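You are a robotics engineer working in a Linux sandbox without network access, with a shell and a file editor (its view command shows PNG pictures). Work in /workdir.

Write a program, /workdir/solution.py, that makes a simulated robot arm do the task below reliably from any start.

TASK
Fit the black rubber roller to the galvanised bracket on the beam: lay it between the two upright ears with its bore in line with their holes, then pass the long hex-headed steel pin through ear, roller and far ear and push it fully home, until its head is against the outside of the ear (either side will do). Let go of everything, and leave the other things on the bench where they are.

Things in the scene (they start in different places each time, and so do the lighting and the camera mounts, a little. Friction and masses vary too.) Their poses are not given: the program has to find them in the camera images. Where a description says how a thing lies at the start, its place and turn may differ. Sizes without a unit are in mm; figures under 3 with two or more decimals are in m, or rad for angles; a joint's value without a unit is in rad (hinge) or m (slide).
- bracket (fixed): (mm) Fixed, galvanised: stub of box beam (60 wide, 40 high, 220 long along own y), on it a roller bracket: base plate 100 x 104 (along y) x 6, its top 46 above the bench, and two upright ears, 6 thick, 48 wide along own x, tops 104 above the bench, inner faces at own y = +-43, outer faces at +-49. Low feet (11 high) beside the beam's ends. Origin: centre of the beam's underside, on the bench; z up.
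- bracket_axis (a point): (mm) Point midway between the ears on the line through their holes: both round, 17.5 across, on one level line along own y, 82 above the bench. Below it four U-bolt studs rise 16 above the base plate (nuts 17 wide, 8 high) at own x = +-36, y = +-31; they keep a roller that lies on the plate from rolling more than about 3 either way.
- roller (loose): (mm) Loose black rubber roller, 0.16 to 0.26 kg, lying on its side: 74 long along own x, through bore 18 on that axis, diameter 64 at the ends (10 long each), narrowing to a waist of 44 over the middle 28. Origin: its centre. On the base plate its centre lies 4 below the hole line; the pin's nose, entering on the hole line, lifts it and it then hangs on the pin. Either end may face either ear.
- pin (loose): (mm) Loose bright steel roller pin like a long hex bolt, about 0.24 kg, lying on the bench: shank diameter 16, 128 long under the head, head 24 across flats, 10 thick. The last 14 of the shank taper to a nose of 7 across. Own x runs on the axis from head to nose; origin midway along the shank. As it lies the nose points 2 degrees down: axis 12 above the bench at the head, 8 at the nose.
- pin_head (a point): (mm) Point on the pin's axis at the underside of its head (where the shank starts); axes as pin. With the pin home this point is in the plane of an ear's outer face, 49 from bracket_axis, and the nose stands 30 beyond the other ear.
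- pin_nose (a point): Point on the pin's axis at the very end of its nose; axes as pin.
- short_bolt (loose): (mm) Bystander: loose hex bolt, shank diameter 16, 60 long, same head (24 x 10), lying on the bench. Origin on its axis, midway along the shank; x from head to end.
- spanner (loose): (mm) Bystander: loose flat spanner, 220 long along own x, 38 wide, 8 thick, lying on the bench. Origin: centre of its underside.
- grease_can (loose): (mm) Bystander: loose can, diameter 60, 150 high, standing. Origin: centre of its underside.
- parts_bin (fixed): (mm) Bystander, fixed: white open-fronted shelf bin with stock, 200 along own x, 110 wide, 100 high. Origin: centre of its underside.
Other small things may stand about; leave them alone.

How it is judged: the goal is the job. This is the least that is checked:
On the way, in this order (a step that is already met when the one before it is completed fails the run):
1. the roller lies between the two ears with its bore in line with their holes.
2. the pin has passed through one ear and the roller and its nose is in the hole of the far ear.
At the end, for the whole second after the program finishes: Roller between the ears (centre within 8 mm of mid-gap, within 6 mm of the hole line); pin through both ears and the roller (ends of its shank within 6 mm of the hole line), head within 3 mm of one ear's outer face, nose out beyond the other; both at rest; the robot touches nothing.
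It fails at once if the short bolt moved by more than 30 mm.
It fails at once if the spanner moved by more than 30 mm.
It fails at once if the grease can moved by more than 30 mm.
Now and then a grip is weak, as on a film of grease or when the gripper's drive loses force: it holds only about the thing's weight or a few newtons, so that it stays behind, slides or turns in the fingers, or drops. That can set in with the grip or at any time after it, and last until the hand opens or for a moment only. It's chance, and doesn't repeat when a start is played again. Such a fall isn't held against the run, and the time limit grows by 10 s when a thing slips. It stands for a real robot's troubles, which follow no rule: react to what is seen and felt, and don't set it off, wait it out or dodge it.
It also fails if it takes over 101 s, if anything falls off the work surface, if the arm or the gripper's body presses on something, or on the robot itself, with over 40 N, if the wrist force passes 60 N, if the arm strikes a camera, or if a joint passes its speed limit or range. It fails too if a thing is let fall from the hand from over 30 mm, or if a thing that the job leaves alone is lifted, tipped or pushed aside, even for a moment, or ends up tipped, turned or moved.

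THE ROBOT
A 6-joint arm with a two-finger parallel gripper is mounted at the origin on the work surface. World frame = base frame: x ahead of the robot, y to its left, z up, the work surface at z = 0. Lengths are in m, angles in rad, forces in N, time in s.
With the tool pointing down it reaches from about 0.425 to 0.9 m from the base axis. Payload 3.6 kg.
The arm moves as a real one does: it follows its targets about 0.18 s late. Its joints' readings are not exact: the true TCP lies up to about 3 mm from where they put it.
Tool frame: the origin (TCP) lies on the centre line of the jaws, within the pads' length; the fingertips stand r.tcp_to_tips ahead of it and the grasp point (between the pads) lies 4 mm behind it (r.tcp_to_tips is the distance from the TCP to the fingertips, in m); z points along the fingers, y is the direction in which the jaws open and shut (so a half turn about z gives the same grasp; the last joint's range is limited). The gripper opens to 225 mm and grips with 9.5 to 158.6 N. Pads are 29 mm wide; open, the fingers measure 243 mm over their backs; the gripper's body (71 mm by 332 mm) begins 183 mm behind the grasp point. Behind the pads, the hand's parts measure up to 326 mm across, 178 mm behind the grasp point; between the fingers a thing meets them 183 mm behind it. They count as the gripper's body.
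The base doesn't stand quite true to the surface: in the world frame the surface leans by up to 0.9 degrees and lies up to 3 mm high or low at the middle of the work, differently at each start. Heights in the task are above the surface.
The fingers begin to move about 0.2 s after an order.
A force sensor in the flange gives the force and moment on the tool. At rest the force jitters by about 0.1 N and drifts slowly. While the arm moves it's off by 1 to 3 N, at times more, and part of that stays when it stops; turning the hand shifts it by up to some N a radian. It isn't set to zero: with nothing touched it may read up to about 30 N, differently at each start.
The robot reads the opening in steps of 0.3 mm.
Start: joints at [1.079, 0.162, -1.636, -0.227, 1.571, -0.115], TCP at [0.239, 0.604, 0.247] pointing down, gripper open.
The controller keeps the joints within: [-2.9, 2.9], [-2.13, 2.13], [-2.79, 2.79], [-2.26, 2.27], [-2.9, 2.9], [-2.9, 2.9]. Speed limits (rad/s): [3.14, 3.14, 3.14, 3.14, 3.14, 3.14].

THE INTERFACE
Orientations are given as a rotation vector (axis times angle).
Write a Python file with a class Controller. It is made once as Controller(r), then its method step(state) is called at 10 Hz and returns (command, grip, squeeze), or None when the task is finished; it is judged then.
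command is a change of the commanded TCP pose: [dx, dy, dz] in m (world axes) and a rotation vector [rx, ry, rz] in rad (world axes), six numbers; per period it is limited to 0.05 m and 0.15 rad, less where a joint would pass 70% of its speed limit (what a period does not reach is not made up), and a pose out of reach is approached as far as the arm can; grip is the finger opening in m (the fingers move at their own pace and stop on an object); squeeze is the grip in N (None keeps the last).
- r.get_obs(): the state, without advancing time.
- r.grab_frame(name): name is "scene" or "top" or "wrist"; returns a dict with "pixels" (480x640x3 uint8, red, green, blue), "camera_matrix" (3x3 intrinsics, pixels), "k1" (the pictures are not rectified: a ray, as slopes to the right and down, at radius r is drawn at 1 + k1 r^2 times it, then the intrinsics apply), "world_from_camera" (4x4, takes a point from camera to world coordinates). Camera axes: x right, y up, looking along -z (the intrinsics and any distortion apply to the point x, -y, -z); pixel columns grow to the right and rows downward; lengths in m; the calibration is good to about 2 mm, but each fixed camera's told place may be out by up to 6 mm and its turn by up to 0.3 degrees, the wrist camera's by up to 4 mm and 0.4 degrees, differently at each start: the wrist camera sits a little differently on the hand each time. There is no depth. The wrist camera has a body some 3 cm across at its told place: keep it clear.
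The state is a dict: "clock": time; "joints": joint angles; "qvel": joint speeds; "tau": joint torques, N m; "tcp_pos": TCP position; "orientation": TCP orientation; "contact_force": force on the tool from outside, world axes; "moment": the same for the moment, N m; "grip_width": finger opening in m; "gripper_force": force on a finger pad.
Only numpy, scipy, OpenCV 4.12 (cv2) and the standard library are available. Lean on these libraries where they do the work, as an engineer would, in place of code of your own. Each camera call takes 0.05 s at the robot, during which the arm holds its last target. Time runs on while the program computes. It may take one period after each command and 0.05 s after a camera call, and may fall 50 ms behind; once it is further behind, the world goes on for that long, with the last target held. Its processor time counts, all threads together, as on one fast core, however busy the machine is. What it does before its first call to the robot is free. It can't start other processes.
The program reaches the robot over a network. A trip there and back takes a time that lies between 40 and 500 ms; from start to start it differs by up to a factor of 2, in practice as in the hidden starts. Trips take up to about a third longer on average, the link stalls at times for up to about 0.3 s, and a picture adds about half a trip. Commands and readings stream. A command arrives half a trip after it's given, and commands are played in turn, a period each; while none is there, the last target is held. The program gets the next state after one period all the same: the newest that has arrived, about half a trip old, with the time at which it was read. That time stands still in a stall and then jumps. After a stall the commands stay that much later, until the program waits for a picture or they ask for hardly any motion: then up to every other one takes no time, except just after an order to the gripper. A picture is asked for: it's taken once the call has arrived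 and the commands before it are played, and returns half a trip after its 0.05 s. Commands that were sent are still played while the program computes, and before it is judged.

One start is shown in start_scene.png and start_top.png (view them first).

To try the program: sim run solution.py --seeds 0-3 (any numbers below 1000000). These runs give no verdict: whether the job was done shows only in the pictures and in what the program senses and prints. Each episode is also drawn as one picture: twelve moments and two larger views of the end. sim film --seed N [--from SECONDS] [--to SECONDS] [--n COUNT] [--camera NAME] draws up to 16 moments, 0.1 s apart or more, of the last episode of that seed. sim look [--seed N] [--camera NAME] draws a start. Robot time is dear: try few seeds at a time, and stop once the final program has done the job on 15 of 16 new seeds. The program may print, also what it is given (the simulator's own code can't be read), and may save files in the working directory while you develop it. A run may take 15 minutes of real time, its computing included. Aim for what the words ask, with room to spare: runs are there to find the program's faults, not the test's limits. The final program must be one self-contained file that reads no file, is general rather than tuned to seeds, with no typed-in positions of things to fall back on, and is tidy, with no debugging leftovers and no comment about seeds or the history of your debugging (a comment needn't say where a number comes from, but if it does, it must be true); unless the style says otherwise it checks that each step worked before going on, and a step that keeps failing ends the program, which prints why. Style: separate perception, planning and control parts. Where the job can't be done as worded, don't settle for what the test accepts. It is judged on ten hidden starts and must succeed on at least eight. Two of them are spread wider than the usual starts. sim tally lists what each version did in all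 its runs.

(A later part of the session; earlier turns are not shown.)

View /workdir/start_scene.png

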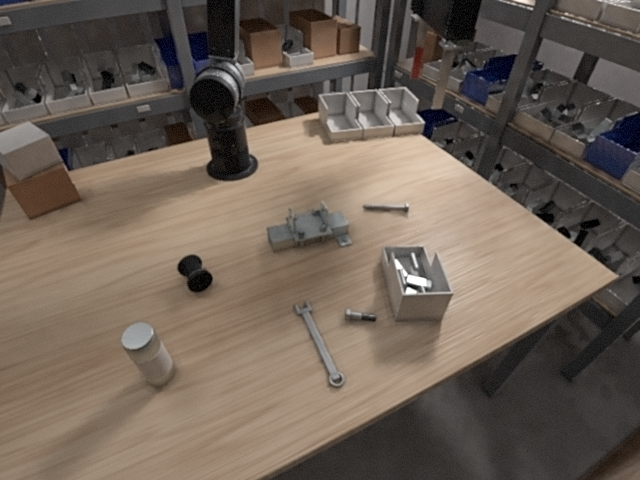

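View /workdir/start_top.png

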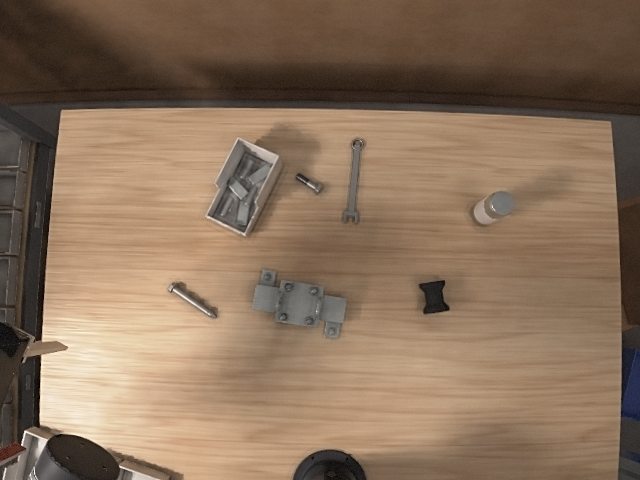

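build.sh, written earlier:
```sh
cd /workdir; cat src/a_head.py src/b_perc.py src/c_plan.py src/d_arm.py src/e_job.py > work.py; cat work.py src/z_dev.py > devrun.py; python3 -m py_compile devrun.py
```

```bash
cd /workdir && cat build.sh && wc src/*.py && cat src/a_head.py src/b_perc.py
```

```bash
cd /workdir && cat src/c_plan.py src/d_arm.py
```

```bash
cd /workdir && cat src/e_job.py; cat src/z_dev.py
```

```text
cd /workdir; cat src/a_head.py src/b_perc.py src/c_plan.py src/d_arm.py src/e_job.py > work.py; cat work.py src/z_dev.py > devrun.py; python3 -m py_compile devrun.py
  129   650  4287 src/a_head.py
  376  2249 17606 src/b_perc.py
  180  1191  8271 src/c_plan.py
  179   871  7683 src/d_arm.py
  417  2214 19696 src/e_job.py
   38   121  2570 src/probe3.py
   44   266  2403 src/z_dev.py
 1363  7562 62516 total
"""Fit the rubber roller between the bracket's ears and push the pin home through all three.

Parts, in order: geometry and part models; perception (pictures to poses); planning (poses to
hand poses); control (the arm's motions and the sequence of the job).
Lengths are in metres, angles in radians, forces in newtons.
"""
from dataclasses import dataclass
from functools import cached_property
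from itertools import product

import cv2
import numpy as np
from scipy.ndimage import map_coordinates
from scipy.optimize import least_squares
from scipy.spatial.transform import Rotation

cv2.setNumThreads(1)

# ======================================================================================
# Geometry and part models
# ======================================================================================

MM = 1e-3
UP = np.array([0.0, 0.0, 1.0])

HOLE_HEIGHT = 82 * MM
EAR_INNER = 43 * MM
EAR_OUTER = 49 * MM
BEAM_TOP = 40 * MM
BEAM_HALF_LENGTH = 110 * MM
PLATE_TOP = 46 * MM
ROLLER_RADIUS = 32 * MM
ROLLER_HALF_LENGTH = 37 * MM
ROLLER_WAIST = 44 * MM
SHANK_LENGTH = 128 * MM
SHANK_DIAMETER = 16 * MM
TAPER_LENGTH = 14 * MM
HEAD_THICKNESS = 10 * MM
NOSE_X = SHANK_LENGTH / 2
TAIL_X = -SHANK_LENGTH / 2 - HEAD_THICKNESS
PIN_LYING_HEIGHT = 10 * MM
PIN_LYING_PITCH = np.radians(1.9)
PAD_HALF_WIDTH = 14.5 * MM


def pose(position=(0, 0, 0), rotvec=(0, 0, 0)):
    T = np.eye(4)
    T[:3, :3] = cv2.Rodrigues(np.asarray(rotvec, float))[0]
    T[:3, 3] = position
    return T


def shift(x=0.0, y=0.0, z=0.0):
    return pose((x, y, z))


def turn(x=0.0, y=0.0, z=0.0):
    return pose(rotvec=(x, y, z))


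def moved(T, offset):
    """T displaced along the world axes."""
    return pose(offset) @ T


def transform(T, points):
    return np.asarray(points, float) @ T[:3, :3].T + T[:3, 3]


def inverse(T):
    return np.linalg.inv(T)


def rotvec_of(matrix):
    return Rotation.from_matrix(matrix[:3, :3]).as_rotvec()


def heading_of(T):
    """Direction of a frame's x axis, seen from above."""
    return np.arctan2(T[1, 0], T[0, 0])


def wrap(angle):
    return (angle + np.pi) % (2 * np.pi) - np.pi


def box(xs, ys, zs):
    """Corners of a box, from its limits in mm."""
    return np.array(list(product(xs, ys, zs)), float) * MM


def frustum(x0, r0, x1, r1, sides=32):
    """Rim points of a cone about the x axis, from sizes in mm."""
    a = np.arange(sides) * 2 * np.pi / sides
    return np.vstack([np.c_[np.full(sides, x), r * np.cos(a), r * np.sin(a)]
                      for x, r in ((x0, r0), (x1, r1))]) * MM


# A model is a list of convex pieces, each given by its corner points.
BRACKET = [box((-30, 30), (-110, 110), (0, 40)), box((-50, 50), (-52, 52), (40, 46)),
           box((-24, 24), (43, 49), (46, 104)), box((-24, 24), (-49, -43), (46, 104)),
           box((30, 70), (71, 105), (0, 5)), box((-70, -30), (-105, -71), (0, 5))]
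# Blur eats into a black thing's outline, so the roller is drawn a little under size.
ROLLER = [frustum(-36.5, 31.4, -27, 31.4), frustum(-27, 31.4, -14, 21.4), frustum(-14, 21.4, 14, 21.4),
          frustum(14, 21.4, 27, 31.4), frustum(27, 31.4, 36.5, 31.4)]
PIN = [frustum(-74, 13.5, -64, 13.5, 12), frustum(-64, 8, 50, 8, 16), frustum(50, 8, 64, 3.5, 16)]
# The pin's flanks mirror the wood; this is the part of it that looks grey from above.
PIN_CORE = [box((-74, -64), (-8.2, 8.2), (8, 12)), frustum(-64, 6.9, 52, 6.9, 16), frustum(52, 6.9, 63.5, 2.2, 16)]
SPANNER = [box((-110, 110), (-8, 8), (0, 8)), box((-110, -82), (-16, 16), (0, 8)),
           box((82, 110), (-16, 16), (0, 8))]



def pad_model(opening):
    """The two red pads in the tool frame."""
    half = opening / MM / 2
    return [box((-13.5, 13.5), (s * (half + 0.35), s * (half + 2.9)), (7.2, -94.3)) for s in (-1, 1)]


def hand_model(opening):
    """What the hand hides from the wrist camera, with a little to spare, in the tool frame."""
    half = opening / MM / 2
    fingers = [np.vstack([box((-17, 17), (s * (half - 1.5), s * (half + 11)), (9, 9)),
                          box((-19, 19), (s * (half - 1.5), s * (half + 20)), (-185, -185))])
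               for s in (-1, 1)]
    slides = [box((0, 37), (s * (half - 1.5), s * 100), (-170, -186)) for s in (-1, 1)]
    return fingers + slides + [box((0, 37), (-100, 100), (-197, -200))]


# ======================================================================================
# Perception
# ======================================================================================

def chroma(rgb):
    """Warmth of a colour, whatever its brightness: about 0 for grey, 0.1 for the wood."""
    return (rgb[..., 0] - rgb[..., 2]) / (rgb.sum(-1) + 30)


def lightness(rgb):
    """Brightness, weighted so that wood in shadow still stands out from black rubber."""
    return 2 * rgb[..., 0] - rgb[..., 2]


def surroundings(image):
    """The typical value (0 to 255) round each pixel, which on the bench is that of the wood."""
    small = cv2.resize(np.clip(image, 0, 255).astype(np.uint8), None, fx=0.125, fy=0.125,
                       interpolation=cv2.INTER_AREA)
    return cv2.resize(cv2.medianBlur(small, 25), image.shape[::-1]).astype(np.float32)


def sample(image, uv, outside=0):
    uv = uv.astype(np.float32)
    return cv2.remap(image, uv[..., 0], uv[..., 1], cv2.INTER_LINEAR,
                     borderMode=cv2.BORDER_CONSTANT, borderValue=outside)


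class View:
    """One picture with its camera. The bench is wood-coloured; the things on it are grey or black."""

    def __init__(self, frame):
        self.rgb = cv2.GaussianBlur(frame["pixels"].astype(np.float32), (0, 0), 0.6)
        self.K = np.asarray(frame["camera_matrix"], float)
        self.k1 = float(frame["k1"])
        self.told_pose = np.asarray(frame["world_from_camera"], float)
        self.hidden = np.zeros(self.rgb.shape[:2], np.uint8)
        self.correct(np.eye(4))

    def correct(self, mount_error):
        self.world_from_camera = self.told_pose @ mount_error
        self.camera_from_world = inverse(self.world_from_camera)

    def project(self, points):
        p = transform(self.camera_from_world, points)
        slopes = p[..., :2] * (1, -1) / np.maximum(-p[..., 2:], 0.01)
        r2 = np.minimum((slopes ** 2).sum(-1, keepdims=True), 1.5)
        return slopes * (1 + self.k1 * r2) * np.diag(self.K)[:2] + self.K[:2, 2]

    def hide(self, model, T, margin=0):
        """Mark the pixels that a model covers as telling nothing about other things."""
        for piece in model:
            hull = cv2.convexHull(self.project(transform(T, piece)).round().astype(np.int32))
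            cv2.fillConvexPoly(self.hidden, hull, 1)
            cv2.polylines(self.hidden, [hull], True, 1, 2 * margin + 1)

    @cached_property
    def grey(self):
        """For each pixel, 1 where it is greyer than the wood round it and 0 on the wood."""
        warmth = chroma(self.rgb)
        return np.clip((0.8 - warmth / np.maximum(surroundings(1000 * warmth) / 1000, 0.07)) / 0.3, 0, 1)

    @cached_property
    def black(self):
        """For each pixel, 1 where it is black rubber and 0 on wood and steel."""
        light = lightness(self.rgb)
        return np.clip((0.55 - light / np.maximum(surroundings(light), 90)) / 0.15, 0, 1)

    @cached_property
    def wood(self):
        """For each pixel, 1 where it has the colour of the bench in fair light."""
        return ((self.rgb[..., 0] - self.rgb[..., 2] > 25) & (self.rgb[..., 1] > 80)).astype(np.float32)


# A contrast takes lines of pixels that cross a thing's edge outwards, and a pixel inside the thing on
# each line in view. It returns a signal that rises across the edge, which pixels may be the thing,
# and which may be its background.

def zinc_contrast(view, lines, inside):
    colours = sample(view.rgb, lines)
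    tint = np.clip(np.median(chroma(sample(view.rgb, inside))), -0.03, 0.04)
    signal = colours[..., 0] - colours[..., 2] - tint * colours.sum(-1)
    wood = (signal / (colours.sum(-1) + 30) > 0.045) & (colours[..., 0] < 1.55 * colours[..., 1])
    return signal, ~wood, wood


def steel_contrast(view, lines, inside):
    grey = sample(view.grey, lines)
    return 100 * (1 - grey), grey > 0.5, grey < 0.5


def rubber_contrast(view, lines, inside):
    signal = lightness(sample(view.rgb, lines))
    darkest, lightest = np.percentile(lightness(sample(view.rgb, inside)), (20, 60))
    return signal, signal < min(1.5 * lightest + 15, 110), signal > 1.35 * darkest + 12


def pad_contrast(view, lines, inside):
    red, green, _ = np.moveaxis(sample(view.rgb, lines), -1, 0)
    return green - 0.5 * red, green < 0.77 * red, green > 0.77 * red


def outline(model, T, view, spacing):
    """Points on a model's silhouette: in the model's frame, in the picture, and outward normals."""
    hulls, rims = [], []
    for piece in model:
        uv = view.project(transform(T, piece))
        order = cv2.convexHull(uv.astype(np.float32), returnPoints=False)[:, 0]
        edges = np.roll(uv[order], -1, 0) - uv[order]
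        lengths = np.linalg.norm(edges, axis=1) + 1e-9
        normals = np.c_[edges[:, 1], -edges[:, 0]] / lengths[:, None]
        hulls.append((normals, (normals * uv[order]).sum(1)))
        ends = np.cumsum(lengths)
        along = np.arange(spacing / 2, ends[-1], spacing)
        i = np.searchsorted(ends, along)
        t = ((ends[i] - along) / lengths[i])[:, None]
        rims.append((t * piece[order][i] + (1 - t) * np.roll(piece[order], -1, 0)[i], normals[i]))
    points, normals = (np.vstack(a) for a in zip(*rims))
    uv = view.project(transform(T, points))
    keep = np.ones(len(uv), bool)
    for sides, limits in hulls:
        keep &= ((uv + 1.5 * normals) @ sides.T - limits).max(1) > 0.5
    return points[keep], uv[keep], normals[keep]


def find_edges(view, uv, normals, reach, contrast):
    """Look along each normal for the thing's edge: (offset in pixels, found, could be seen)."""
    step, side = 0.5, 5
    offsets = np.arange(-reach / step - side, reach / step + side + 1) * step
    lines = uv[:, None] + offsets[:, None] * normals[:, None]
    hidden = sample(view.hidden, lines, outside=1) > 0
    middle = len(offsets) // 2
    seen = ~hidden[:, middle - side:middle + side + 1].any(1)
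    if not seen.any():
        return np.zeros(len(uv)), seen, seen
    signal, is_inside, is_outside = contrast(view, lines, lines[None, seen, middle - side])
    windows = np.lib.stride_tricks.sliding_window_view(signal, 2 * side + 1, axis=1)
    low, high = windows[..., :2].mean(-1), windows[..., -2:].mean(-1)
    valid = (is_outside[:, 2 * side:] & is_inside[:, :-2 * side] & (high - low > 7)
             & ~hidden[:, 2 * side:] & ~hidden[:, :-2 * side])
    slope = windows[..., side + 1:side + 4].sum(-1) - windows[..., side - 3:side].sum(-1)
    nearness = 1 / (1 + (offsets[side:-side] / (reach + 1)) ** 2)
    best = np.argmax(np.where(valid, slope * nearness, -np.inf), axis=1)
    at = np.arange(len(uv)), best
    share = (windows[at] - low[at][:, None]) / np.maximum(high - low, 1)[at][:, None]
    edge = offsets[side:-side][best] + step * (side + 0.5 - np.clip(share, 0, 1).sum(1))
    return edge, valid[at] & seen, seen


@dataclass
class Fit:
    pose: np.ndarray
    support: float  # share of the unhidden outline that lies on an edge in the pictures


def fit_outline(model, contrast, guess, views, spread, reaches=(12, 6, 3, 2, 2), within=np.inf):
    """Move a model until its silhouette lies on the edges in the views.

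    spread: how far the pose may be from the guess, along and about the model's own axes; a zero
    holds that freedom fixed. reaches: how far to look for edges in each round, in pixels.
    within: only the outline this near the model's origin along its x axis is used.
    """
    spread = np.asarray(spread, float)
    free = np.flatnonzero(spread)

    def placed(x):
        change = np.zeros(6)
        change[free] = x * spread[free]
        return guess @ pose(change[:3], change[3:])

    def gaps(x):
        T = placed(x)
        return np.concatenate([((v.project(transform(T, p)) - e) * n).sum(1) for v, p, e, n in matches])

    x = np.zeros(len(free))
    for reach in reaches:
        matches, n_seen = [], 0
        for view in views:
            points, uv, normals = outline(model, placed(x), view, spacing=2)
            points, uv, normals = (a[np.abs(points[:, 0]) < within] for a in (points, uv, normals))
            edge, found, seen = find_edges(view, uv, normals, reach, contrast)
            matches.append((view, points[found], (uv + edge[:, None] * normals)[found], normals[found]))
            n_seen += seen.sum()
        if sum(len(points) for _, points, _, _ in matches) < 15:
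            return Fit(guess, 0.0)
        x = least_squares(lambda x: np.r_[np.arcsinh(8 * gaps(x) / reach) / 2, x], x,
                          method="lm", xtol=1e-3, ftol=1e-3).x
    return Fit(placed(x), np.sum(np.abs(gaps(x)) < 1.2) / n_seen)


@dataclass
class Part:
    """How a part looks and how it lies on the bench."""
    name: str
    model: list
    lying: np.ndarray  # its pose in a frame on the bench under it
    outline_height: float
    headings: int  # how many headings in a half turn the search tries
    colour: str  # the map of a View that shows it
    contrast: object


BRACKET_PART = Part("bracket", BRACKET, np.eye(4), BEAM_TOP, 24, "grey", zinc_contrast)
ROLLER_PART = Part("roller", ROLLER, shift(z=ROLLER_RADIUS), ROLLER_RADIUS, 12, "black", rubber_contrast)
PIN_PART = Part("pin", PIN_CORE, pose((0, 0, PIN_LYING_HEIGHT), (0, PIN_LYING_PITCH, 0)), PIN_LYING_HEIGHT,
                36, "grey", steel_contrast)
SPANNER_PART = Part("spanner", SPANNER, np.eye(4), 8 * MM, 36, "grey", steel_contrast)

CELL = 4 * MM
SEARCH_X = np.arange(0.1, 1.1, CELL)
SEARCH_Y = np.arange(-0.8, 0.8, CELL)


def footprint_template(part, heading):
    """A part's plan view as weights: positive on the part, negative on a border round it."""
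    half = int(max(np.linalg.norm(p[:, :2], axis=1).max() for p in part.model) / CELL) + 6
    size, fine = 2 * half + 1, 4
    mask = np.zeros((size * fine, size * fine), np.uint8)
    for piece in part.model:
        cells = (transform(turn(z=heading), piece)[:, :2] / CELL + half + 0.5) * fine - 0.5
        cv2.fillConvexPoly(mask, cv2.convexHull(cells.round().astype(np.int32)), 1)
    distance = cv2.distanceTransform(1 - mask, cv2.DIST_L2, 3) * CELL / fine
    border = (distance > 3 * MM) & (distance < 16 * MM)
    weights = mask / mask.sum() - border / border.sum()
    return cv2.resize(weights.astype(np.float32), (size, size), interpolation=cv2.INTER_AREA) * fine ** 2


def search(part, view, centre=(0.0, 0.0), radius=0.95):
    """The pose of a part that lies on the bench within radius of centre, or None."""
    xs, ys = (a[np.abs(a - c) < radius + 0.1] for a, c in zip((SEARCH_X, SEARCH_Y), centre))
    x, y = np.meshgrid(xs, ys)
    uv = view.project(np.dstack([x, y, np.full_like(x, part.outline_height)]))
    plan = sample(np.where(view.hidden, 0.2, getattr(view, part.colour)).astype(np.float32), uv, outside=0.2)
    headings = np.arange(part.headings) * np.pi / part.headings
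    scores = np.array([cv2.filter2D(plan, -1, footprint_template(part, h)) for h in headings])
    on_bench = cv2.blur(sample(view.wood, uv), (45, 45)) > 0.15
    score = scores.max(0) * on_bench * (np.hypot(x - centre[0], y - centre[1]) < radius) * (np.hypot(x, y) > 0.3)
    best, best_rank = None, 0.0
    for _ in range(4):
        peak = np.unravel_index(score.argmax(), score.shape)
        match = score[peak]
        if match < 0.45:
            break
        score[np.hypot(x - x[peak], y - y[peak]) < 0.04] = 0
        guess = pose((x[peak], y[peak], 0), (0, 0, headings[scores[:, peak[0], peak[1]].argmax()])) @ part.lying
        fit = refine(part, guess, [view], (6, 3, 2))
        rank = fit.support + 2 * match
        if fit.support > 0.55 and rank > best_rank:
            best, best_rank = fit.pose, rank
            search.dbg = round(float(fit.support), 2), round(float(match), 2)
    return best


def refine(part, guess, views, reaches=(12, 6, 3, 2, 2)):
    """Slide and turn a lying part on the bench until it fits the views."""
    in_plane = (0.01, 0.01, 0, 0, 0, 0.1)
    model = [transform(part.lying, piece) for piece in part.model]
    fit = fit_outline(model, part.contrast, guess @ inverse(part.lying), views, in_plane, reaches)
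    if part is PIN_PART:
        fit = fit_outline(model, part.contrast, head_first(fit.pose, views[0]), views, in_plane, (4, 2, 2))
    return Fit(fit.pose @ part.lying, fit.support)


def head_first(spot, view):
    """Turn and slide a lying pin's frame on the bench until its width matches along its length."""
    along, across = np.meshgrid(np.arange(-110, 111) * MM, np.arange(-11, 12) * MM)
    strip = view.project(transform(spot, np.dstack([along, across, np.full_like(along, 15 * MM)])))
    width = sample(view.grey, strip).sum(0)
    expected = np.interp(np.arange(-82, 83), (-75, -73, -65, -63, 52, 63, 64), (0, 16, 16, 13, 13, 5, 0))
    options = []
    for flip, profile in ((0.0, width), (np.pi, width[::-1])):
        windows = np.lib.stride_tricks.sliding_window_view(profile, len(expected))
        costs = np.minimum(np.abs(windows - expected), 8).sum(1)
        options.append((costs.min(), flip, (costs.argmin() - len(costs) // 2) * MM))
    _, flip, slide = min(options)
    head_first.dbg = [round(float(o[0])) for o in options]
    return spot @ turn(z=flip) @ shift(x=slide)


def pin_end_offset(view, pin, end_x, inward, outward):
    """How far beyond where a pin's pose puts one end (end_x) the grey gives way to wood, or None."""
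    offsets = np.arange(-inward, outward, 0.25 * MM)
    height = 12 * MM if end_x < 0 else 0.0
    line = transform(pin, [(end_x + np.sign(end_x) * o, 0, height) for o in offsets])
    on_wood = sample(view.grey, view.project(line)[None], outside=1)[0] < 0.5
    clear_runs = np.flatnonzero(np.convolve(on_wood, np.ones(16), "valid") == 16)
    if len(clear_runs) == 0 or clear_runs[0] == 0:
        return None
    return offsets[clear_runs[0]]


def bench_surface(views, guess):
    """The bench near a point, by matching the wood's grain between a high and a low wrist view.

    Returns a frame on the surface under that point, with z along its normal.
    """
    grid = np.arange(-0.2, 0.2, 4 * MM)
    x, y = (a.ravel() for a in np.meshgrid(grid, grid))
    bare = np.ones(len(x), bool)
    for view in views:
        wood = (view.grey < 0.2) & (view.hidden == 0) & (view.black < 0.5)
        wood = cv2.erode(wood.astype(np.uint8), np.ones((25, 25), np.uint8), borderValue=0)
        bare &= sample(wood, view.project(guess + np.c_[x, y, 0 * x])[None])[0] > 0
    x, y = x[bare], y[bare]

    def grain(view, size):
        pixel = (view.world_from_camera[2, 3] - guess[2]) / view.K[0, 0]
        image = np.log(view.rgb[..., 2] + 10)
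        fine = np.sqrt(max((size / pixel) ** 2 - 1, 0.1))
        return cv2.GaussianBlur(image, (0, 0), fine) - cv2.GaussianBlur(image, (0, 0), 3 * size / pixel)

    def mismatch(q, grains):
        """q: height (mm), two slopes (%), and the arm's error between the views (two shifts, a turn)."""
        points = guess + np.c_[x, y, q[0] * MM + (q[1] * x + q[2] * y) / 100]
        slid = points + np.c_[q[3] - q[5] * y, q[4] + q[5] * x, 0 * x] * MM
        a, b = (map_coordinates(g, v.project(p).T[::-1], order=1, output=float)
                for g, v, p in zip(grains, views, (points, slid)))
        return np.r_[np.arctan((a - b) / 0.01), q * (0.1, 2, 2, 1, 1, 0.5)]

    q = np.zeros(6)
    for size in (2.5 * MM, 1.3 * MM):
        q = least_squares(mismatch, q, args=([grain(v, size) for v in views],), xtol=3e-3, ftol=1e-4, max_nfev=25).x
    slope_x, slope_y = np.clip(q[1:3] / 100, -0.018, 0.018)
    return pose(guess + q[0] * MM * UP, (slope_y, -slope_x, 0))


def laid_on(surface, part, guess):
    """A part's pose with the place and heading of a guess, lying on the plane of a surface frame."""
    local = inverse(surface) @ guess
    return surface @ pose((local[0, 3], local[1, 3], 0), (0, 0, heading_of(local))) @ part.lying


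class WristCamera:
    """Makes views from wrist pictures, and learns the camera's true seat from where it sees the pads."""

    def __init__(self):
        self.errors = []

    @property
    def mount_error(self):
        middle = np.median(self.errors, 0) if self.errors else np.zeros(6)
        return pose(middle[:3], middle[3:])

    def view(self, frame, hand, opening, calibrate):
        view = View(frame)
        if calibrate:
            fit = fit_outline(pad_model(opening), pad_contrast, hand, [view], [3 * MM] * 3 + [0.003] * 3)
            if fit.support > 0.6:
                error = view.camera_from_world @ hand @ inverse(fit.pose) @ view.world_from_camera
                self.errors.append(np.r_[error[:3, 3], rotvec_of(error)])
        view.correct(self.mount_error)
        view.hide(hand_model(opening), hand)
        return view

    def update(self, views):
        for view in views:
            view.correct(self.mount_error)
        return views


class Clutter:
    """Where other things may stand, from the silhouettes in the top and the oblique picture."""

    def __init__(self, top, oblique):
        self.views = top, oblique
        self.maps = (cv2.dilate(top.grey * (top.hidden == 0), np.ones((3, 3))),
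                     cv2.dilate(oblique.grey, np.ones((5, 5))))

    def solid(self, points):
        """For each point, 1 if both cameras see something in its direction."""
        return np.minimum(*(sample(m, v.project(points)[None])[0] for m, v in zip(self.maps, self.views)))

    def covered(self, points):
        """For each point on the bench, 1 if the top camera sees anything there but wood."""
        return sample(self.views[0].grey, self.views[0].project(points)[None])[0]
```

```text
# ======================================================================================
# Planning
# ======================================================================================

PERIOD = 0.1
SWING_RAMP = 0.55  # seconds to reach full speed in a swing
STRAIGHT_ACCELERATION = 0.6  # low, for the joints lag unequally and the hand strays from its line
SPIN = 1.35
SHOULDER_OFFSET = 0.075  # sideways offset of the wrist from the plane of the first joint
WRIST_RANGE = 2.8  # the part of the last joint's range that plans use
REACH = (0.43, 0.88)
CARRY_HEIGHT = 0.19  # of the TCP: the fingertips and the pin clear the tallest bystander
ROLLER_CARRY_HEIGHT = 0.205
HANGING_PIN_HEIGHT = 0.28

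ROLLER_GRASP_DEPTH = 5 * MM  # of the TCP below the roller's axis
PIN_GRASP_X = -SHANK_LENGTH / 2 + 2 * MM + PAD_HALF_WIDTH  # the pads sit just clear of the head
TIP_CLEARANCE = 3 * MM  # of the fingertips over the bench when they take the pin
TRIAL_LIFT = 22 * MM  # the pin may be let go from here, and shut fingers would still clear it
PUSH_DROP = 8 * MM  # of the TCP below the hole line when the shut fingers push the head
DEEP_PUSH_DROP = 20 * MM  # the same for a pin whose tail may droop
PUSHER_BEHIND_NOSE = SHANK_LENGTH + HEAD_THICKNESS + PAD_HALF_WIDTH

# Depths of the pin: how far its nose is past the near ear's outer face.
STANDOFF = -7 * MM
THROUGH_ROLLER_FACE = 26 * MM
BALANCE_DEPTH = 62 * MM  # short of this, a loose pin's tail outweighs the roller on its nose
FAR_EAR = EAR_OUTER + EAR_INNER
FULL_GRIP_DEPTH = NOSE_X - PIN_GRASP_X - PAD_HALF_WIDTH + 0.5 * MM  # the fingers just touch the ear
HOME = SHANK_LENGTH


def first_joint(position):
    return np.arctan2(position[1], position[0]) - np.arcsin(SHOULDER_OFFSET / np.hypot(*position[:2]))


def wrist_angle(hand):
    """The last joint's angle for a hand that points down."""
    return wrap(first_joint(hand[:3, 3]) - heading_of(hand))


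def hand_down(position, heading):
    return pose(position, (0, 0, heading)) @ turn(x=np.pi)


def at_height(hand, z):
    return moved(hand, (0, 0, z - hand[2, 3]))


def least_twisted(hand):
    """Of the two hand poses that give the same grasp, the one nearer the middle of the wrist's range."""
    return min((hand, hand @ turn(z=np.pi)), key=lambda h: abs(wrist_angle(h)))


def turned_like(hand, other):
    """Of the two hand poses that give the same grasp, the one that faces the way another does."""
    return hand if hand[:3, 0] @ other[:3, 0] > 0 else hand @ turn(z=np.pi)


def ease(duration):
    """Shares of a path covered after each period, starting and ending at rest."""
    steps = max(2, int(np.ceil(duration / PERIOD)))
    t = np.arange(1, steps + 1) / steps
    return t * t * (3 - 2 * t)


def cruise(full_speed_time):
    """The same for a long path, most of which is covered at full speed."""
    ramp = min(SWING_RAMP, np.sqrt(full_speed_time * SWING_RAMP))
    steps = max(2, int(np.ceil((max(full_speed_time, ramp) + ramp) / PERIOD)))
    t = np.arange(steps) + 0.5
    covered = np.cumsum(np.minimum(np.minimum(t, steps - t), ramp / PERIOD + 0.01))
    return covered / covered[-1]


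def path_in(start, goal, duration):
    offset = goal[:3, 3] - start[:3, 3]
    spin = rotvec_of(inverse(start) @ goal)
    return [moved(start @ pose(rotvec=t * spin), t * offset) for t in ease(duration)]


def straight_path(start, goal, speed):
    distance = np.linalg.norm(goal[:3, 3] - start[:3, 3])
    angle = np.linalg.norm(rotvec_of(inverse(start) @ goal))
    return path_in(start, goal, max(1.5 * distance / speed, np.sqrt(6 * distance / STRAIGHT_ACCELERATION),
                                    1.5 * angle / SPIN))


def swing_path(start, goal, speed):
    """A path round the base that keeps within reach and turns the wrist the way its range allows."""
    def polar(hand):
        p = hand[:3, 3]
        lean = rotvec_of(inverse(hand_down(p, heading_of(hand))) @ hand)
        return np.r_[np.hypot(p[0], p[1]), np.arctan2(p[1], p[0]), p[2], first_joint(p) - wrist_angle(hand), lean]

    a, b = polar(start), polar(goal)
    d = b - a
    distance = np.linalg.norm([d[0], d[1] * max(a[0], b[0]), d[2]])
    twist = max(abs(d[3]), 0.7 * abs(d[3] - d[1]))
    return [hand_down((r * np.cos(azimuth), r * np.sin(azimuth), z), heading) @ pose(rotvec=lean)
            for r, azimuth, z, heading, *lean in (a + t * d for t in cruise(max(distance / speed, twist / SPIN)))]


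def roller_grasp(roller):
    """The hand over the roller, with its pads at the waist."""
    return least_twisted(hand_down(roller[:3, 3] - ROLLER_GRASP_DEPTH * UP, heading_of(roller)))


def pin_grasp(pin, tcp_to_tips):
    """The hand over a lying pin, next to its head. The camera is on the nose's side if the wrist allows."""
    hand = pin @ inverse(PIN_PART.lying) @ shift(x=PIN_GRASP_X, z=TIP_CLEARANCE + tcp_to_tips) @ turn(x=np.pi)
    return hand if abs(wrist_angle(hand)) < WRIST_RANGE else hand @ turn(z=np.pi)


def hole_frame(bracket, side):
    """The hole in one ear's outer face; x points through the bracket and z up."""
    return bracket @ pose((0, side * EAR_OUTER, HOLE_HEIGHT), (0, 0, -side * np.pi / 2))


def pin_at(hole, depth):
    return hole @ shift(x=depth - NOSE_X)


def feed_speed(depth):
    """How fast the pin goes in: slowly where its nose or head may run into a face."""
    if depth > HOME - 4 * MM:
        return 7 * MM
    if depth < THROUGH_ROLLER_FACE or FAR_EAR - 3 * MM < depth < FAR_EAR + 8 * MM:
        return 9 * MM
    return 16 * MM


def loose_pitch(depth):
    """How far down a pin points when let go part way in: its nose sinks in the bore, or its tail droops."""
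    return np.radians(2.5 if depth > BALANCE_DEPTH else -22)


def roller_seat(hole):
    """Where the roller should lie: a little towards the far ear, so that the near one guides the pin first."""
    return hole @ shift(x=EAR_OUTER + 1.5 * MM, z=PLATE_TOP + ROLLER_RADIUS - HOLE_HEIGHT)


def choose_side(bracket, grasp, pin, clutter):
    """The ear with room in front of it for pin and hand; of two such, the one handier from the grasp."""
    def cost(side):
        hole = hole_frame(bracket, side)
        tail = STANDOFF - NOSE_X + TAIL_X
        room = np.array(list(product(np.arange(tail - 25 * MM, EAR_OUTER - BEAM_HALF_LENGTH - 8 * MM, 6 * MM),
                                     np.arange(-36, 37, 6) * MM, np.arange(-40, 70, 12) * MM)))
        weight = np.where((room[:, 0] > tail - 5 * MM) & (np.abs(room[:, 1]) < 25 * MM), 1.0, 0.2)
        hand = pin_at(hole, STANDOFF) @ inverse(pin) @ grasp
        radii = [np.hypot(*T[:2, 3]) for T in (hand, hole)]
        out_of_reach = max(0, REACH[0] - min(radii), max(radii) - REACH[1])
        twist = max(0, abs(wrist_angle(hand)) - WRIST_RANGE, abs(wrist_angle(hand @ turn(z=np.pi))) - WRIST_RANGE)
        choose_side.dbg[side] = round(float(clutter.solid(transform(hole, room)) @ weight), 1), out_of_reach, twist
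        return (clutter.solid(transform(hole, room)) @ weight + 1000 * out_of_reach + 500 * twist
                + 2 * np.linalg.norm(hand[:2, 3] - grasp[:2, 3]) + 0.15 * abs(wrist_angle(hand) - wrist_angle(grasp)))
    choose_side.dbg = {}
    return min((1, -1), key=cost)


def inspection_spot(hole, end_x, clutter):
    """A pose of the pin near the standoff, with bare wood behind the end that the camera sees."""
    def cost(pin):
        behind = transform(pin, list(product(end_x + np.arange(-30, 31, 6) * MM, np.arange(-18, 19, 6) * MM, [0])))
        behind[:, 2] = 0
        radius = np.hypot(*transform(pin, (PIN_GRASP_X, 0, 0))[:2])
        return (clutter.covered(behind).sum() + 1000 * max(0, REACH[0] - radius, radius - REACH[1])
                + 10 * np.linalg.norm(pin[:3, 3] - hole[:3, 3]))
    return min((pin_at(hole, STANDOFF) @ shift(x=x * MM, y=y * MM)
                for x in (0, -50, -95) for y in (0, -60, 60, -100, 100)), key=cost)


def laying_path(grasp, nose_direction):
    """Down towards a grasp pose on an arc about the pin's nose, which lays a hanging pin almost flat."""
    radius = NOSE_X - PIN_GRASP_X
    return [moved(grasp, radius * ((1 - np.cos(a)) * nose_direction + np.sin(a) * UP))
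            for a in np.interp(np.r_[0, ease(2.2)], (0, 1), (np.radians(80), np.arcsin(TRIAL_LIFT / radius)))]


# ======================================================================================
# Control: the arm
# ======================================================================================

OPENING_FORCE = 100.0
LAG = 0.4  # seconds of travel by which a feeling motion may lead the newest reading


class StepFailed(Exception):
    """A step did not have the effect it should; the message says what was seen or felt."""


class Arm:
    """Motions as generators: each sets the target for the coming period, then yields."""

    def __init__(self, robot):
        self.robot = robot
        self.state = robot.get_obs()
        self.target = self.sent = self.measured
        self.opening = self.state["grip_width"]
        self.squeeze = OPENING_FORCE
        self.held_width = None
        self.forces = [self.state["contact_force"]]

    @property
    def measured(self):
        return pose(self.state["tcp_pos"], self.state["orientation"])

    @property
    def clock(self):
        return self.state["clock"]

    @property
    def resting_force(self):
        return np.mean(self.forces, 0)

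    def update(self, state):
        self.state = state
        self.forces = self.forces[-2:] + [state["contact_force"]]

    def command(self):
        change = np.r_[self.target[:3, 3] - self.sent[:3, 3], rotvec_of(self.target @ inverse(self.sent))]
        self.sent = self.target
        return change, self.opening, self.squeeze

    def tick(self):
        yield
        if self.held_width is not None and self.state["grip_width"] < self.held_width:
            self.held_width = None
            raise StepFailed("the part fell from the fingers")

    def follow(self, path):
        for self.target in path:
            yield from self.tick()

    def move(self, goal, speed=0.3):
        yield from self.follow(straight_path(self.target, goal, speed))

    def rise(self, height):
        if self.target[2, 3] < height - 5 * MM:
            yield from self.move(at_height(self.target, height))

    def swing(self, goal):
        yield from self.follow(swing_path(self.target, goal, 0.45 if self.held_width is None else 0.35))

    def settle(self):
        """Wait until the arm has played its commands and stands still."""
        start = self.clock
        while self.clock < start + 2.0:
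            before, read_at = self.state["tcp_pos"], self.clock
            yield from self.tick()
            arrived = np.linalg.norm(self.state["tcp_pos"] - self.target[:3, 3]) < 2.5 * MM
            still = np.linalg.norm(self.state["tcp_pos"] - before) < 0.25 * MM and self.clock > read_at + 0.05
            if still and self.clock > start + (0.35 if arrived else 1.0):
                return

    def photograph(self, camera="wrist"):
        """A picture from rest. Later motions count from where the arm then really is."""
        yield from self.settle()
        frame = self.robot.grab_frame(camera)
        self.update(self.robot.get_obs())
        self.target = self.sent = self.measured
        return frame

    def preset(self, opening):
        """Start the fingers towards an opening, with force enough to free pads that are wedged."""
        self.held_width = None
        self.opening, self.squeeze = opening, OPENING_FORCE

    def open(self, opening):
        self.preset(opening)
        start = self.clock
        while self.state["grip_width"] < opening - 3 * MM:
            if self.clock > start + 2.5:
                raise StepFailed("the fingers did not open")
            yield from self.tick()

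    def close(self, squeeze):
        """Shut the fingers; returns the opening at which they stopped."""
        self.opening, self.squeeze = 0.0, squeeze
        start, first = self.clock, self.state["grip_width"]
        while self.clock < start + 2.5:
            before, read_at = self.state["grip_width"], self.clock
            yield from self.tick()
            width = self.state["grip_width"]
            if width < first - 1 * MM and self.clock > read_at + 0.05 and before - width < 0.5 * MM:
                break
        return self.state["grip_width"]

    def grip(self, least, most, squeeze):
        """Close on a part whose width is known to lie between two limits."""
        found = yield from self.close(squeeze)
        if not least < found < most:
            raise StepFailed(f"the fingers closed to {found / MM:.1f} mm")
        self.held_width = least

    @property
    def grip_is_weak(self):
        return self.state["gripper_force"] < 0.6 * self.squeeze

    def feel(self, direction, distance, speed_at, threshold):
        """Advance until something resists: the hand's pose at that moment, or None if nothing did.

        The target never runs far ahead of the newest reading, which bounds the force however late
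        the readings are. speed_at gives the speed for a distance covered.
        """
        zero = self.resting_force
        start = self.target
        advance, gained, gained_at = 0.0, 0.0, self.clock
        while True:
            progress = (self.state["tcp_pos"] - start[:3, 3]) @ direction
            if progress > gained + 0.3 * MM:
                gained, gained_at = progress, self.clock
            if (zero - self.state["contact_force"]) @ direction > threshold or self.clock > gained_at + 2.0:
                self.target = moved(start, progress * direction)
                return self.measured
            speed = speed_at(advance)
            if advance == distance and progress > distance - max(1 * MM, speed * LAG):
                return None
            lead = speed * (LAG + max(0.0, self.clock - gained_at - 0.3) * (gained > 0))
            advance = max(advance, min(advance + speed * PERIOD, max(progress, 0) + lead, distance))
            self.target = moved(start, advance * direction)
            yield from self.tick()

    def slide_in(self, axes, distance, speed_at, zero):
        """Advance from rest along the first of three axes, giving way to forces along the other two.

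        Returns how far the hand got before it was blocked; speed_at gives the speed for a progress,
        and zero is what the force sensor reads when nothing is touched.
        """
        start, origin = self.target, self.state["tcp_pos"]
        offset = np.zeros(3)
        read_at, gained, gained_at = self.clock, 0.0, self.clock
        while True:
            progress = (self.state["tcp_pos"] - origin) @ axes[:, 0]
            force = (self.state["contact_force"] - zero) @ axes
            if progress > gained + 0.5 * MM:
                gained, gained_at = progress, self.clock
            if offset[0] == distance and progress > distance - 2 * MM:
                yield from self.settle()
                return (self.state["tcp_pos"] - origin) @ axes[:, 0]
            if self.clock > gained_at + 2.5 or np.linalg.norm(force) > 28:
                break
            if self.clock > read_at:
                read_at = self.clock
                excess = force[1:] - np.clip(force[1:], -2, 2)
                offset[1:] += np.clip(excess * (0.025 * MM, 0.012 * MM), -0.4 * MM, 0.4 * MM)
                strain = max(np.linalg.norm(force[1:]) / 14, -force[0] / 20)
                speed = speed_at(offset[0])
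                step = speed * PERIOD * np.clip(2 * (1 - strain), -0.3, 1)
                lead = speed * (LAG + np.clip(self.clock - gained_at - 0.6, 0, 0.3))
                offset[0] = min(offset[0] + step, max(offset[0], progress + lead), distance)
            self.target = moved(start, axes @ offset)
            yield from self.tick()
        offset[0] = min(offset[0], progress)
        self.target = moved(start, axes @ offset)
        return progress
```

```text
# ======================================================================================
# Control: the job
# ======================================================================================

ATTEMPTS = 4
ROLLER_OPENING = 62 * MM
ROLLER_RELEASE = 74 * MM
PIN_OPENING = 34 * MM
PIN_RELEASE = 44 * MM
ROLLER_SQUEEZE = 40.0
PIN_SQUEEZE = 70.0
NOSE_STIFFNESS = 2.5 / MM  # of the held pin's nose, up and down


class GaveUp(Exception):
    """The job cannot go on; the message says why."""


class Job:
    """The sequence: survey, measure the bracket, lay in the roller, thread the pin, push it home."""

    def __init__(self, robot):
        self.robot = robot
        self.arm = Arm(robot)
        self.camera = WristCamera()
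        self.parking = self.arm.target
        self.places = {}  # the last known pose of each part, by name
        self.clutter = self.bench = self.side = None
        self.roller_offset = 0.0  # of the seated roller, sideways from the hole line
        self.pin_in_hand = self.pin_source = None

    @property
    def hole(self):
        return hole_frame(self.places["bracket"], self.side)

    def run(self):
        try:
            self.survey()
            yield from self.persist("measure the bracket", self.measure_bracket)
            yield from self.persist("lay in the roller", self.fit_roller)
            yield from self.persist("fit the pin", self.fit_pin)
            yield from self.withdraw()
            print("Done: the pin is home through both ears and the roller.")
        except (GaveUp, StepFailed) as reason:
            print(f"Stopped: {reason}.")

    def persist(self, what, step):
        for attempt in range(ATTEMPTS):
            try:
                return (yield from step(attempt))
            except StepFailed as reason:
                print(f"Attempt {attempt + 1} to {what} failed at {self.arm.clock:.1f} s: {reason}.")
        raise GaveUp(f"could not {what} in {ATTEMPTS} attempts")

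    # ---- finding things ----

    def survey(self):
        top = View(self.robot.grab_frame("top"))
        oblique = View(self.robot.grab_frame("scene"))
        top.hide(hand_model(self.arm.opening)[:2], self.arm.measured, 3)
        for part in (BRACKET_PART, ROLLER_PART, SPANNER_PART, PIN_PART):
            place = search(part, top)
            if place is not None:
                self.places[part.name] = place
                top.hide(part.model, place, 3)
            elif part is not SPANNER_PART:
                raise GaveUp(f"the top camera shows no {part.name}")
        self.clutter = Clutter(top, oblique)
        pin = self.places["pin"]
        self.side = choose_side(self.places["bracket"], self.pin_grasp(pin), pin, self.clutter)

    def look(self):
        arm = self.arm
        frame = yield from arm.photograph()
        opening = arm.state["grip_width"]
        pads_in_view = arm.held_width is None and opening > 30 * MM and abs(opening - arm.opening) < 1 * MM
        return self.camera.view(frame, arm.measured, opening, pads_in_view)

    def search_in(self, view, part, centre, radius):
        """Search for a loose part, leaving out the things that could be taken for the pin."""
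        hidden = view.hidden.copy()
        if part is PIN_PART:
            for other in (BRACKET_PART, SPANNER_PART):
                if other.name in self.places:
                    view.hide(other.model, self.places[other.name], 3)
        place = search(part, view, centre, radius)
        view.hidden = hidden
        return place

    def find_again(self, part):
        """Look for a part that has got away: under the hand first, then over the whole bench."""
        arm = self.arm
        yield from arm.open(ROLLER_OPENING)
        yield from arm.rise(0.25)
        place = self.search_in((yield from self.look()), part, arm.target[:2, 3], 0.3)
        if place is None:
            yield from arm.swing(self.parking)
            top = View((yield from arm.photograph("top")))
            top.hide(hand_model(arm.opening)[:2], arm.measured, 3)
            place = self.search_in(top, part, (0.0, 0.0), 0.95)
        if place is None:
            raise StepFailed(f"no {part.name} is to be seen lying on the bench")
        self.places[part.name] = place

    def locate(self, part, grasp_for, opening, clearance):
        """Go down over a lying part, measuring it and the bench under it from two heights."""
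        arm = self.arm
        arm.preset(ROLLER_OPENING)
        yield from arm.rise(CARRY_HEIGHT)
        place = self.places[part.name]
        for _ in range(3):
            yield from arm.swing(at_height(grasp_for(place), CARRY_HEIGHT))
            high = yield from self.look()
            place = self.search_in(high, part, place[:2, 3], 0.12)
            if place is None:
                raise StepFailed(f"the {part.name} is not where it was")
            place = refine(part, laid_on(self.bench, part, place), [high], (4, 2)).pose
            change = inverse(arm.target) @ at_height(grasp_for(place), CARRY_HEIGHT)
            if np.linalg.norm(change[:3, 3]) < 25 * MM and np.linalg.norm(rotvec_of(change)) < 0.2:
                break
        else:
            raise StepFailed(f"the {part.name} does not lie still")
        arm.preset(opening)
        yield from arm.move(moved(grasp_for(place), clearance * UP))
        low = yield from self.look()
        self.camera.update([high])
        surface = bench_surface([high, low], (place @ inverse(part.lying))[:3, 3])
        fit = refine(part, laid_on(surface, part, place), [high], (4, 2, 2))
        self.dbg_locate = fit.support, surface
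        if fit.support < 0.5:
            raise StepFailed(f"the {part.name}'s outline does not fit the picture")
        self.places[part.name] = fit.pose
        return low

    def measure_bracket(self, attempt):
        arm = self.arm
        arm.preset(ROLLER_OPENING)
        guess = self.places["bracket"]
        over = least_twisted(hand_down(guess[:3, 3], heading_of(self.hole))) @ shift(x=-(45 + 10 * attempt) * MM)
        yield from arm.swing(at_height(over, 0.25))
        high = yield from self.look()
        yield from arm.move(at_height(over, 0.13))
        low = yield from self.look()
        self.camera.update([high])
        self.bench = bench_surface([high, low], np.r_[guess[:2, 3], 0])
        guess = refine(BRACKET_PART, laid_on(self.bench, BRACKET_PART, guess), [high], (20, 10, 4)).pose
        fit = fit_outline(BRACKET, zinc_contrast, guess, [high, low], (0.005, 0.005, 0.2 * MM, 0, 0, 0.05), (4, 2, 2))
        if fit.support < 0.65:
            raise StepFailed("the bracket's outline does not fit the pictures")
        self.places["bracket"] = fit.pose

    # ---- the roller ----

    def fit_roller(self, attempt):
        if attempt == 0 or not (yield from self.recover_roller()):
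            yield from self.pick_roller()
            yield from self.lay_roller()
            if not (yield from self.roller_is_seated()):
                raise StepFailed("the roller does not lie between the ears")

    def recover_roller(self):
        """After a failure: True if the roller has ended up in its seat, else find it."""
        if np.linalg.norm(self.arm.target[:2, 3] - self.places["bracket"][:2, 3]) < 0.05:
            yield from self.arm.open(ROLLER_RELEASE)
            if (yield from self.roller_is_seated()):
                return True
        yield from self.find_again(ROLLER_PART)
        return False

    def pick_roller(self):
        arm = self.arm
        view = yield from self.locate(ROLLER_PART, roller_grasp, ROLLER_OPENING, 60 * MM)
        now = refine(ROLLER_PART, self.places["roller"], [view], (6, 3, 2))
        self.dbg_rnow = inverse(self.places["roller"]) @ now.pose, now.support
        if now.support < 0.5 or np.linalg.norm(now.pose[:3, 3] - self.places["roller"][:3, 3]) > 4 * MM:
            raise StepFailed("the roller does not lie still")
        yield from arm.move(roller_grasp(now.pose), 0.15)
        yield from arm.settle()
        yield from arm.grip(ROLLER_WAIST - 3 * MM, ROLLER_WAIST + 13 * MM, ROLLER_SQUEEZE)
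        yield from arm.rise(ROLLER_CARRY_HEIGHT)

    def lay_roller(self):
        arm = self.arm
        seat = roller_seat(self.hole)
        hand = least_twisted(seat @ shift(z=-ROLLER_GRASP_DEPTH) @ turn(x=np.pi))
        yield from arm.swing(at_height(hand, ROLLER_CARRY_HEIGHT))
        yield from arm.move(hand @ shift(z=-13 * MM), 0.15)
        yield from arm.settle()
        touched = yield from arm.feel(-UP, 19 * MM, lambda gone: 6 * MM if gone < 10.5 * MM else 3.5 * MM, 2.5)
        self.dbg_touch = None if touched is None else inverse(hand) @ touched
        yield from arm.open(ROLLER_RELEASE)

    def roller_is_seated(self):
        arm = self.arm
        seat = roller_seat(self.hole)
        yield from arm.rise(0.14)
        view = yield from self.look()
        fit = fit_outline(ROLLER, rubber_contrast, seat, [view], (5 * MM, 5 * MM, 0, 0, 0, 0.05), (6, 3, 2, 2),
                          within=24 * MM)
        error = inverse(seat) @ fit.pose
        self.roller_offset = error[1, 3]
        self.dbg_seat = error, fit.support
        return (fit.support > 0.55 and abs(error[0, 3]) < 9 * MM and abs(error[1, 3]) < 7 * MM
                and abs(heading_of(error)) < 0.14)

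    # ---- the pin ----

    def fit_pin(self, attempt):
        if self.arm.held_width is not None:
            yield from self.lay_pin_back()
        elif attempt:
            yield from self.find_again(PIN_PART)
        yield from self.pick_pin()
        yield from self.bring_pin()
        yield from self.gauge_nose()
        yield from self.enter()
        yield from self.drive_pin_home()

    def lay_pin_back(self):
        """Put a pin that has turned in the fingers down where it came from."""
        arm = self.arm
        if np.linalg.norm(arm.target[:3, 3] - self.pin_source[:3, 3]) > 40 * MM:
            path = laying_path(self.pin_source, self.places["pin"][:3, 0] * (1, 1, 0))
            yield from arm.rise(HANGING_PIN_HEIGHT)
            yield from arm.swing(at_height(path[0], HANGING_PIN_HEIGHT))
            yield from arm.move(path[0])
            yield from arm.follow(path)
            yield from arm.settle()
        yield from arm.open(ROLLER_OPENING)

    def pin_grasp(self, pin):
        return pin_grasp(pin, self.robot.tcp_to_tips)

    def hand_for(self, pin):
        return pin @ inverse(self.pin_in_hand)

    @property
    def watched_end(self):
        """Where along the held pin the end lies that points to the camera's side of the hand."""
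        return NOSE_X if self.pin_in_hand[0, 0] > 0 else TAIL_X

    def check_held_pin(self):
        """Make sure that the pin has not slid or turned in the fingers by more than the gauging can mend."""
        view = yield from self.look()
        offset = pin_end_offset(view, self.arm.measured @ self.pin_in_hand, self.watched_end, 8 * MM, 15 * MM)
        self.dbg_end = offset
        if offset is None or not -3.5 * MM < offset < 4.5 * MM:
            raise StepFailed("the pin has shifted in the fingers")
        if self.arm.grip_is_weak:
            raise StepFailed("the grip on the pin is weak")

    def pick_pin(self):
        arm = self.arm
        view = yield from self.locate(PIN_PART, self.pin_grasp, PIN_OPENING, 38 * MM)
        pin = self.places["pin"]
        self.dbg_tail = offset = pin_end_offset(view, pin, TAIL_X, 4 * MM, 8 * MM)
        if offset is not None:
            pin = pin @ shift(x=-offset)
        self.pin_source = turned_like(self.pin_grasp(pin), arm.target)
        yield from arm.move(self.pin_source, 0.08)
        yield from arm.settle()
        self.pin_in_hand = inverse(self.pin_source) @ pin
        yield from arm.grip(SHANK_DIAMETER - 3 * MM, SHANK_DIAMETER + 2 * MM, PIN_SQUEEZE)
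        yield from arm.move(moved(self.pin_source, TRIAL_LIFT * UP), 0.1)
        yield from self.check_held_pin()

    def bring_pin(self):
        arm = self.arm
        yield from arm.rise(CARRY_HEIGHT)
        if self.watched_end == TAIL_X:
            yield from arm.swing(at_height(self.hand_for(pin_at(self.hole, HOME)), CARRY_HEIGHT))
            yield from self.remeasure_bracket()
        spot = inspection_spot(self.hole, self.watched_end, self.clutter)
        yield from arm.swing(at_height(self.hand_for(spot), CARRY_HEIGHT))
        yield from self.check_held_pin()

    def remeasure_bracket(self):
        """Place the bracket anew with the hand turned as it will be for threading, so that errors cancel."""
        view = yield from self.look()
        view.hide(PIN, self.arm.measured @ self.pin_in_hand, 3)
        fit = fit_outline(BRACKET, zinc_contrast, self.places["bracket"], [view],
                          (3 * MM, 3 * MM, 0, 0, 0, 0.003), (8, 4, 2, 2))
        self.dbg_bracket = inverse(self.places["bracket"]) @ fit.pose, fit.support
        if fit.support > 0.6:
            self.places["bracket"] = fit.pose

    def gauge_nose(self):
        """Correct the nose's height in the hand by touching the top of the beam with it."""
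        arm = self.arm
        toe = shift(x=NOSE_X - TAPER_LENGTH, z=-SHANK_DIAMETER / 2)
        beam = self.hole @ shift(x=STANDOFF - TAPER_LENGTH, z=BEAM_TOP - HOLE_HEIGHT)
        touching = beam @ turn(y=PIN_LYING_PITCH) @ inverse(toe)
        hover = moved(self.hand_for(touching), 4.5 * MM * UP)
        free = arm.resting_force
        yield from arm.move(at_height(hover, CARRY_HEIGHT))
        yield from arm.move(hover, 0.2)
        yield from arm.settle()
        for _ in range(3):
            if (arm.resting_force - free)[2] < 2.5:
                break
            yield from arm.move(moved(arm.target, 7 * MM * UP), 0.05)
            yield from arm.settle()
        if self.watched_end == NOSE_X:
            yield from self.remeasure_bracket()
        threshold = 1.8
        touched = yield from arm.feel(-UP, arm.target[2, 3] - hover[2, 3] + 11 * MM, lambda gone: 4 * MM, threshold)
        if touched is None:
            raise StepFailed("the pin's nose did not touch the beam")
        error = (inverse(beam) @ touched @ self.pin_in_hand @ toe)[2, 3] + threshold / NOSE_STIFFNESS
        self.dbg_nose = error
        lift = np.clip(error, -1 * MM, 1 * MM)
        pitch = (error - lift) / (toe[0, 3] - PIN_GRASP_X)
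        self.pin_in_hand = self.pin_in_hand @ pose((PIN_GRASP_X, 0, -lift), (0, pitch, 0)) @ shift(x=-PIN_GRASP_X)

    def advance_pin(self, depth, zero, aim=(0.0, 0.0)):
        """Feed the held pin in from a depth until the fingers are at the ear; returns the depth reached.

        aim: how far the pin starts beside and above the hole line, which it closes in on as it goes.
        """
        distance = FULL_GRIP_DEPTH - depth
        axes = self.hole @ turn(y=aim[1] / distance, z=-aim[0] / distance)
        gone = yield from self.arm.slide_in(axes[:3, :3], distance, lambda gone: feed_speed(depth + gone), zero)
        return depth + gone

    def enter(self):
        """Thread the pin, its nose aimed a little towards the bore, which lies low and may lie aside."""
        arm = self.arm
        towards_bore = np.array([np.clip(0.4 * self.roller_offset, -1.5 * MM, 1.5 * MM), -0.7 * MM])
        for nudge in np.array([(0, 0), (0, -2), (2.5, 0), (-2.5, 0), (0, 3)]) * MM:
            aim = towards_bore + nudge
            yield from arm.move(self.hand_for(pin_at(self.hole @ shift(0, *aim), STANDOFF)), 0.1)
            yield from arm.settle()
            depth = yield from self.advance_pin(STANDOFF, arm.resting_force, aim)
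            if depth > THROUGH_ROLLER_FACE + 15 * MM:
                return
            print(f"The pin was blocked {depth / MM:.0f} mm in; drawing back.")
            yield from arm.move(moved(arm.target, (STANDOFF - depth) * self.hole[:3, 0]), 0.03)
        raise StepFailed("the pin would not enter")

    def upright_hand(self, x, z):
        """The hand square to the bracket, at a place in the hole's frame, turned as it is now."""
        return turned_like(self.hole @ shift(x=x, z=z) @ turn(x=np.pi), self.arm.target)

    def push_head(self, depth):
        """Let go, shut the fingers behind the head and push it; returns the depth at which the pin stopped."""
        arm = self.arm
        for allowance in np.array([5, 50, 100]) * MM:
            yield from arm.open(PIN_RELEASE)
            start = depth - allowance
            drop = PUSH_DROP if start > BALANCE_DEPTH + 8 * MM else DEEP_PUSH_DROP
            yield from arm.move(self.upright_hand(start - PUSHER_BEHIND_NOSE, -drop), 0.15)
            yield from arm.settle()
            if (yield from arm.close(PIN_SQUEEZE)) < 3 * MM:
                break
            print("The pin is further out than the hand put it.")
        else:
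            raise GaveUp("the fingers cannot get behind the pin's head")
        stop = yield from arm.feel(self.hole[:3, 0], HOME + 8 * MM - start, lambda gone: feed_speed(start + gone), 10)
        yield from arm.move(moved(arm.target, -8 * MM * self.hole[:3, 0]), 0.06)
        return None if stop is None else (inverse(self.hole) @ stop)[0, 3] + PUSHER_BEHIND_NOSE

    def regrip_pin(self, depth):
        """Take hold of a pin that sticks part way in, level it about the near hole and feed it on."""
        arm = self.arm
        yield from arm.open(PIN_RELEASE)
        pivot = self.hole @ shift(x=(EAR_OUTER - EAR_INNER) / 2)
        askew = pivot @ turn(y=loose_pitch(depth)) @ inverse(pivot)
        hand = self.upright_hand(depth - NOSE_X + PIN_GRASP_X + 1 * MM, -2 * MM)
        yield from arm.move(askew @ hand, 0.1)
        yield from arm.settle()
        zero = arm.resting_force
        yield from arm.grip(SHANK_DIAMETER - 3 * MM, SHANK_DIAMETER + 2 * MM, PIN_SQUEEZE)
        yield from arm.follow(path_in(arm.target, moved(hand, -4 * MM * self.hole[:3, 0]), 1.5))
        depth -= 3 * MM
        if depth < BALANCE_DEPTH:  # the drooping pin has levered the roller up; let it down again
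            backwards = (self.hole @ turn(z=np.pi))[:3, :3]
            depth -= yield from arm.slide_in(backwards, depth - TAPER_LENGTH, lambda gone: 20 * MM, zero)
        yield from arm.settle()
        return (yield from self.advance_pin(depth, zero)) - 1 * MM

    def drive_pin_home(self):
        pin = inverse(self.hole) @ self.arm.measured @ self.pin_in_hand
        self.places["bracket"] = moved(self.places["bracket"], pin[1, 3] * self.hole[:3, 1])
        depth = pin[0, 3] + NOSE_X
        for _ in range(ATTEMPTS):
            depth = yield from self.push_head(depth)
            if depth is None or depth > HOME + 5 * MM:
                raise StepFailed("the pin is not in the bracket")
            if depth > HOME - 2.5 * MM:
                return
            print(f"The pin stopped {(HOME - depth) / MM:.0f} mm short of home.")
            if depth < FULL_GRIP_DEPTH - 2 * MM:
                depth = yield from self.regrip_pin(depth)
        raise GaveUp("the pin will not go home")

    def withdraw(self):
        arm = self.arm
        yield from arm.move(moved(arm.target, -6 * MM * self.hole[:3, 0]), 0.08)
        arm.preset(ROLLER_RELEASE)
        yield from arm.rise(0.14)
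        yield from arm.move(at_height(self.upright_hand(EAR_OUTER - 30 * MM, 0), 0.14))
        if not (yield from self.roller_is_seated()):
            raise GaveUp("the roller is not seen on the pin")


class Controller:
    def __init__(self, r):
        self.job = Job(r)
        self.steps = self.job.run()

    def step(self, state):
        self.job.arm.update(state)
        try:
            next(self.steps)
        except StopIteration:
            return None
        return self.job.arm.command()


# ---------------- development wrapper ----------------
import pickle, os, time as _t
np.set_printoptions(precision=2, suppress=True, linewidth=200)
LOG = dict(frames=[], states=[], marks=[])
def _show(T):
    if isinstance(T, tuple): return [_show(t) for t in T]
    if isinstance(T, np.ndarray) and T.shape == (4, 4): return np.r_[T[:3, 3] * 1e3, np.degrees(Rotation.from_matrix(T[:3, :3]).as_euler('xyz'))].round(2).tolist()
    return T if T is None else round(float(T), 4)
def _set(self, k, v):
    if k.startswith('dbg'): print('   ', k, _show(v))
    object.__setattr__(self, k, v)
Job.__setattr__ = _set
def _trace(cls, name):
    f = getattr(cls, name)
    def g(self, *a, **k):
        arm = getattr(self, 'arm', self); t0 = arm.clock; n0 = len(LOG['states']); LOG['marks'].append((name, t0))
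        try:
            r = yield from f(self, *a, **k)
        finally:
            F = np.array([s[0]['contact_force'] for s in LOG['states'][max(n0 - 1, 0):]]); pk = np.linalg.norm(F - F[0], axis=1).max() if len(F) else 0
            print(f'{name} {t0:.1f}-{arm.clock:.1f} peak {pk:.0f}N', end=' ')
        print(round(float(r), 4) if isinstance(r, (float, bool, np.bool_)) else '')
        return r
    setattr(cls, name, g)
for _n in 'measure_bracket pick_roller lay_roller find_again pick_pin bring_pin gauge_nose advance_pin push_head regrip_pin drive_pin_home lay_pin_back'.split():
    if hasattr(Job, _n): _trace(Job, _n)
_ph = Arm.photograph
def _photo(self, camera='wrist'):
    f = yield from _ph(self, camera); LOG['frames'].append((LOG['marks'][-1][0], self.clock, f, self.measured, self.state['grip_width'])); return f
Arm.photograph = _photo
_step = Controller.step
def _st(self, state):
    out = _step(self, state); a = self.job.arm
    LOG['states'].append((state, a.target, a.opening, a.squeeze))
    if len(LOG['states']) == 1: print('side', self.job.side, getattr(choose_side, 'dbg', ''), {k: _show(v) for k, v in self.job.places.items()})
    if out is None or state['clock'] > 99:
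        LOG['places'] = self.job.places; LOG['side'] = self.job.side; LOG['E'] = self.job.camera.mount_error
        if not hasattr(self, 'fn'):
            self.fn = 'data/r_%d_%d.pkl' % tuple(np.abs(self.job.places['bracket'][:2, 3]) * 1e3); print(self.fn)
        if out is None or len(LOG['states']) % 20 == 0: pickle.dump(LOG, open(self.fn, 'wb'))
    return out
Controller.step = _st
```

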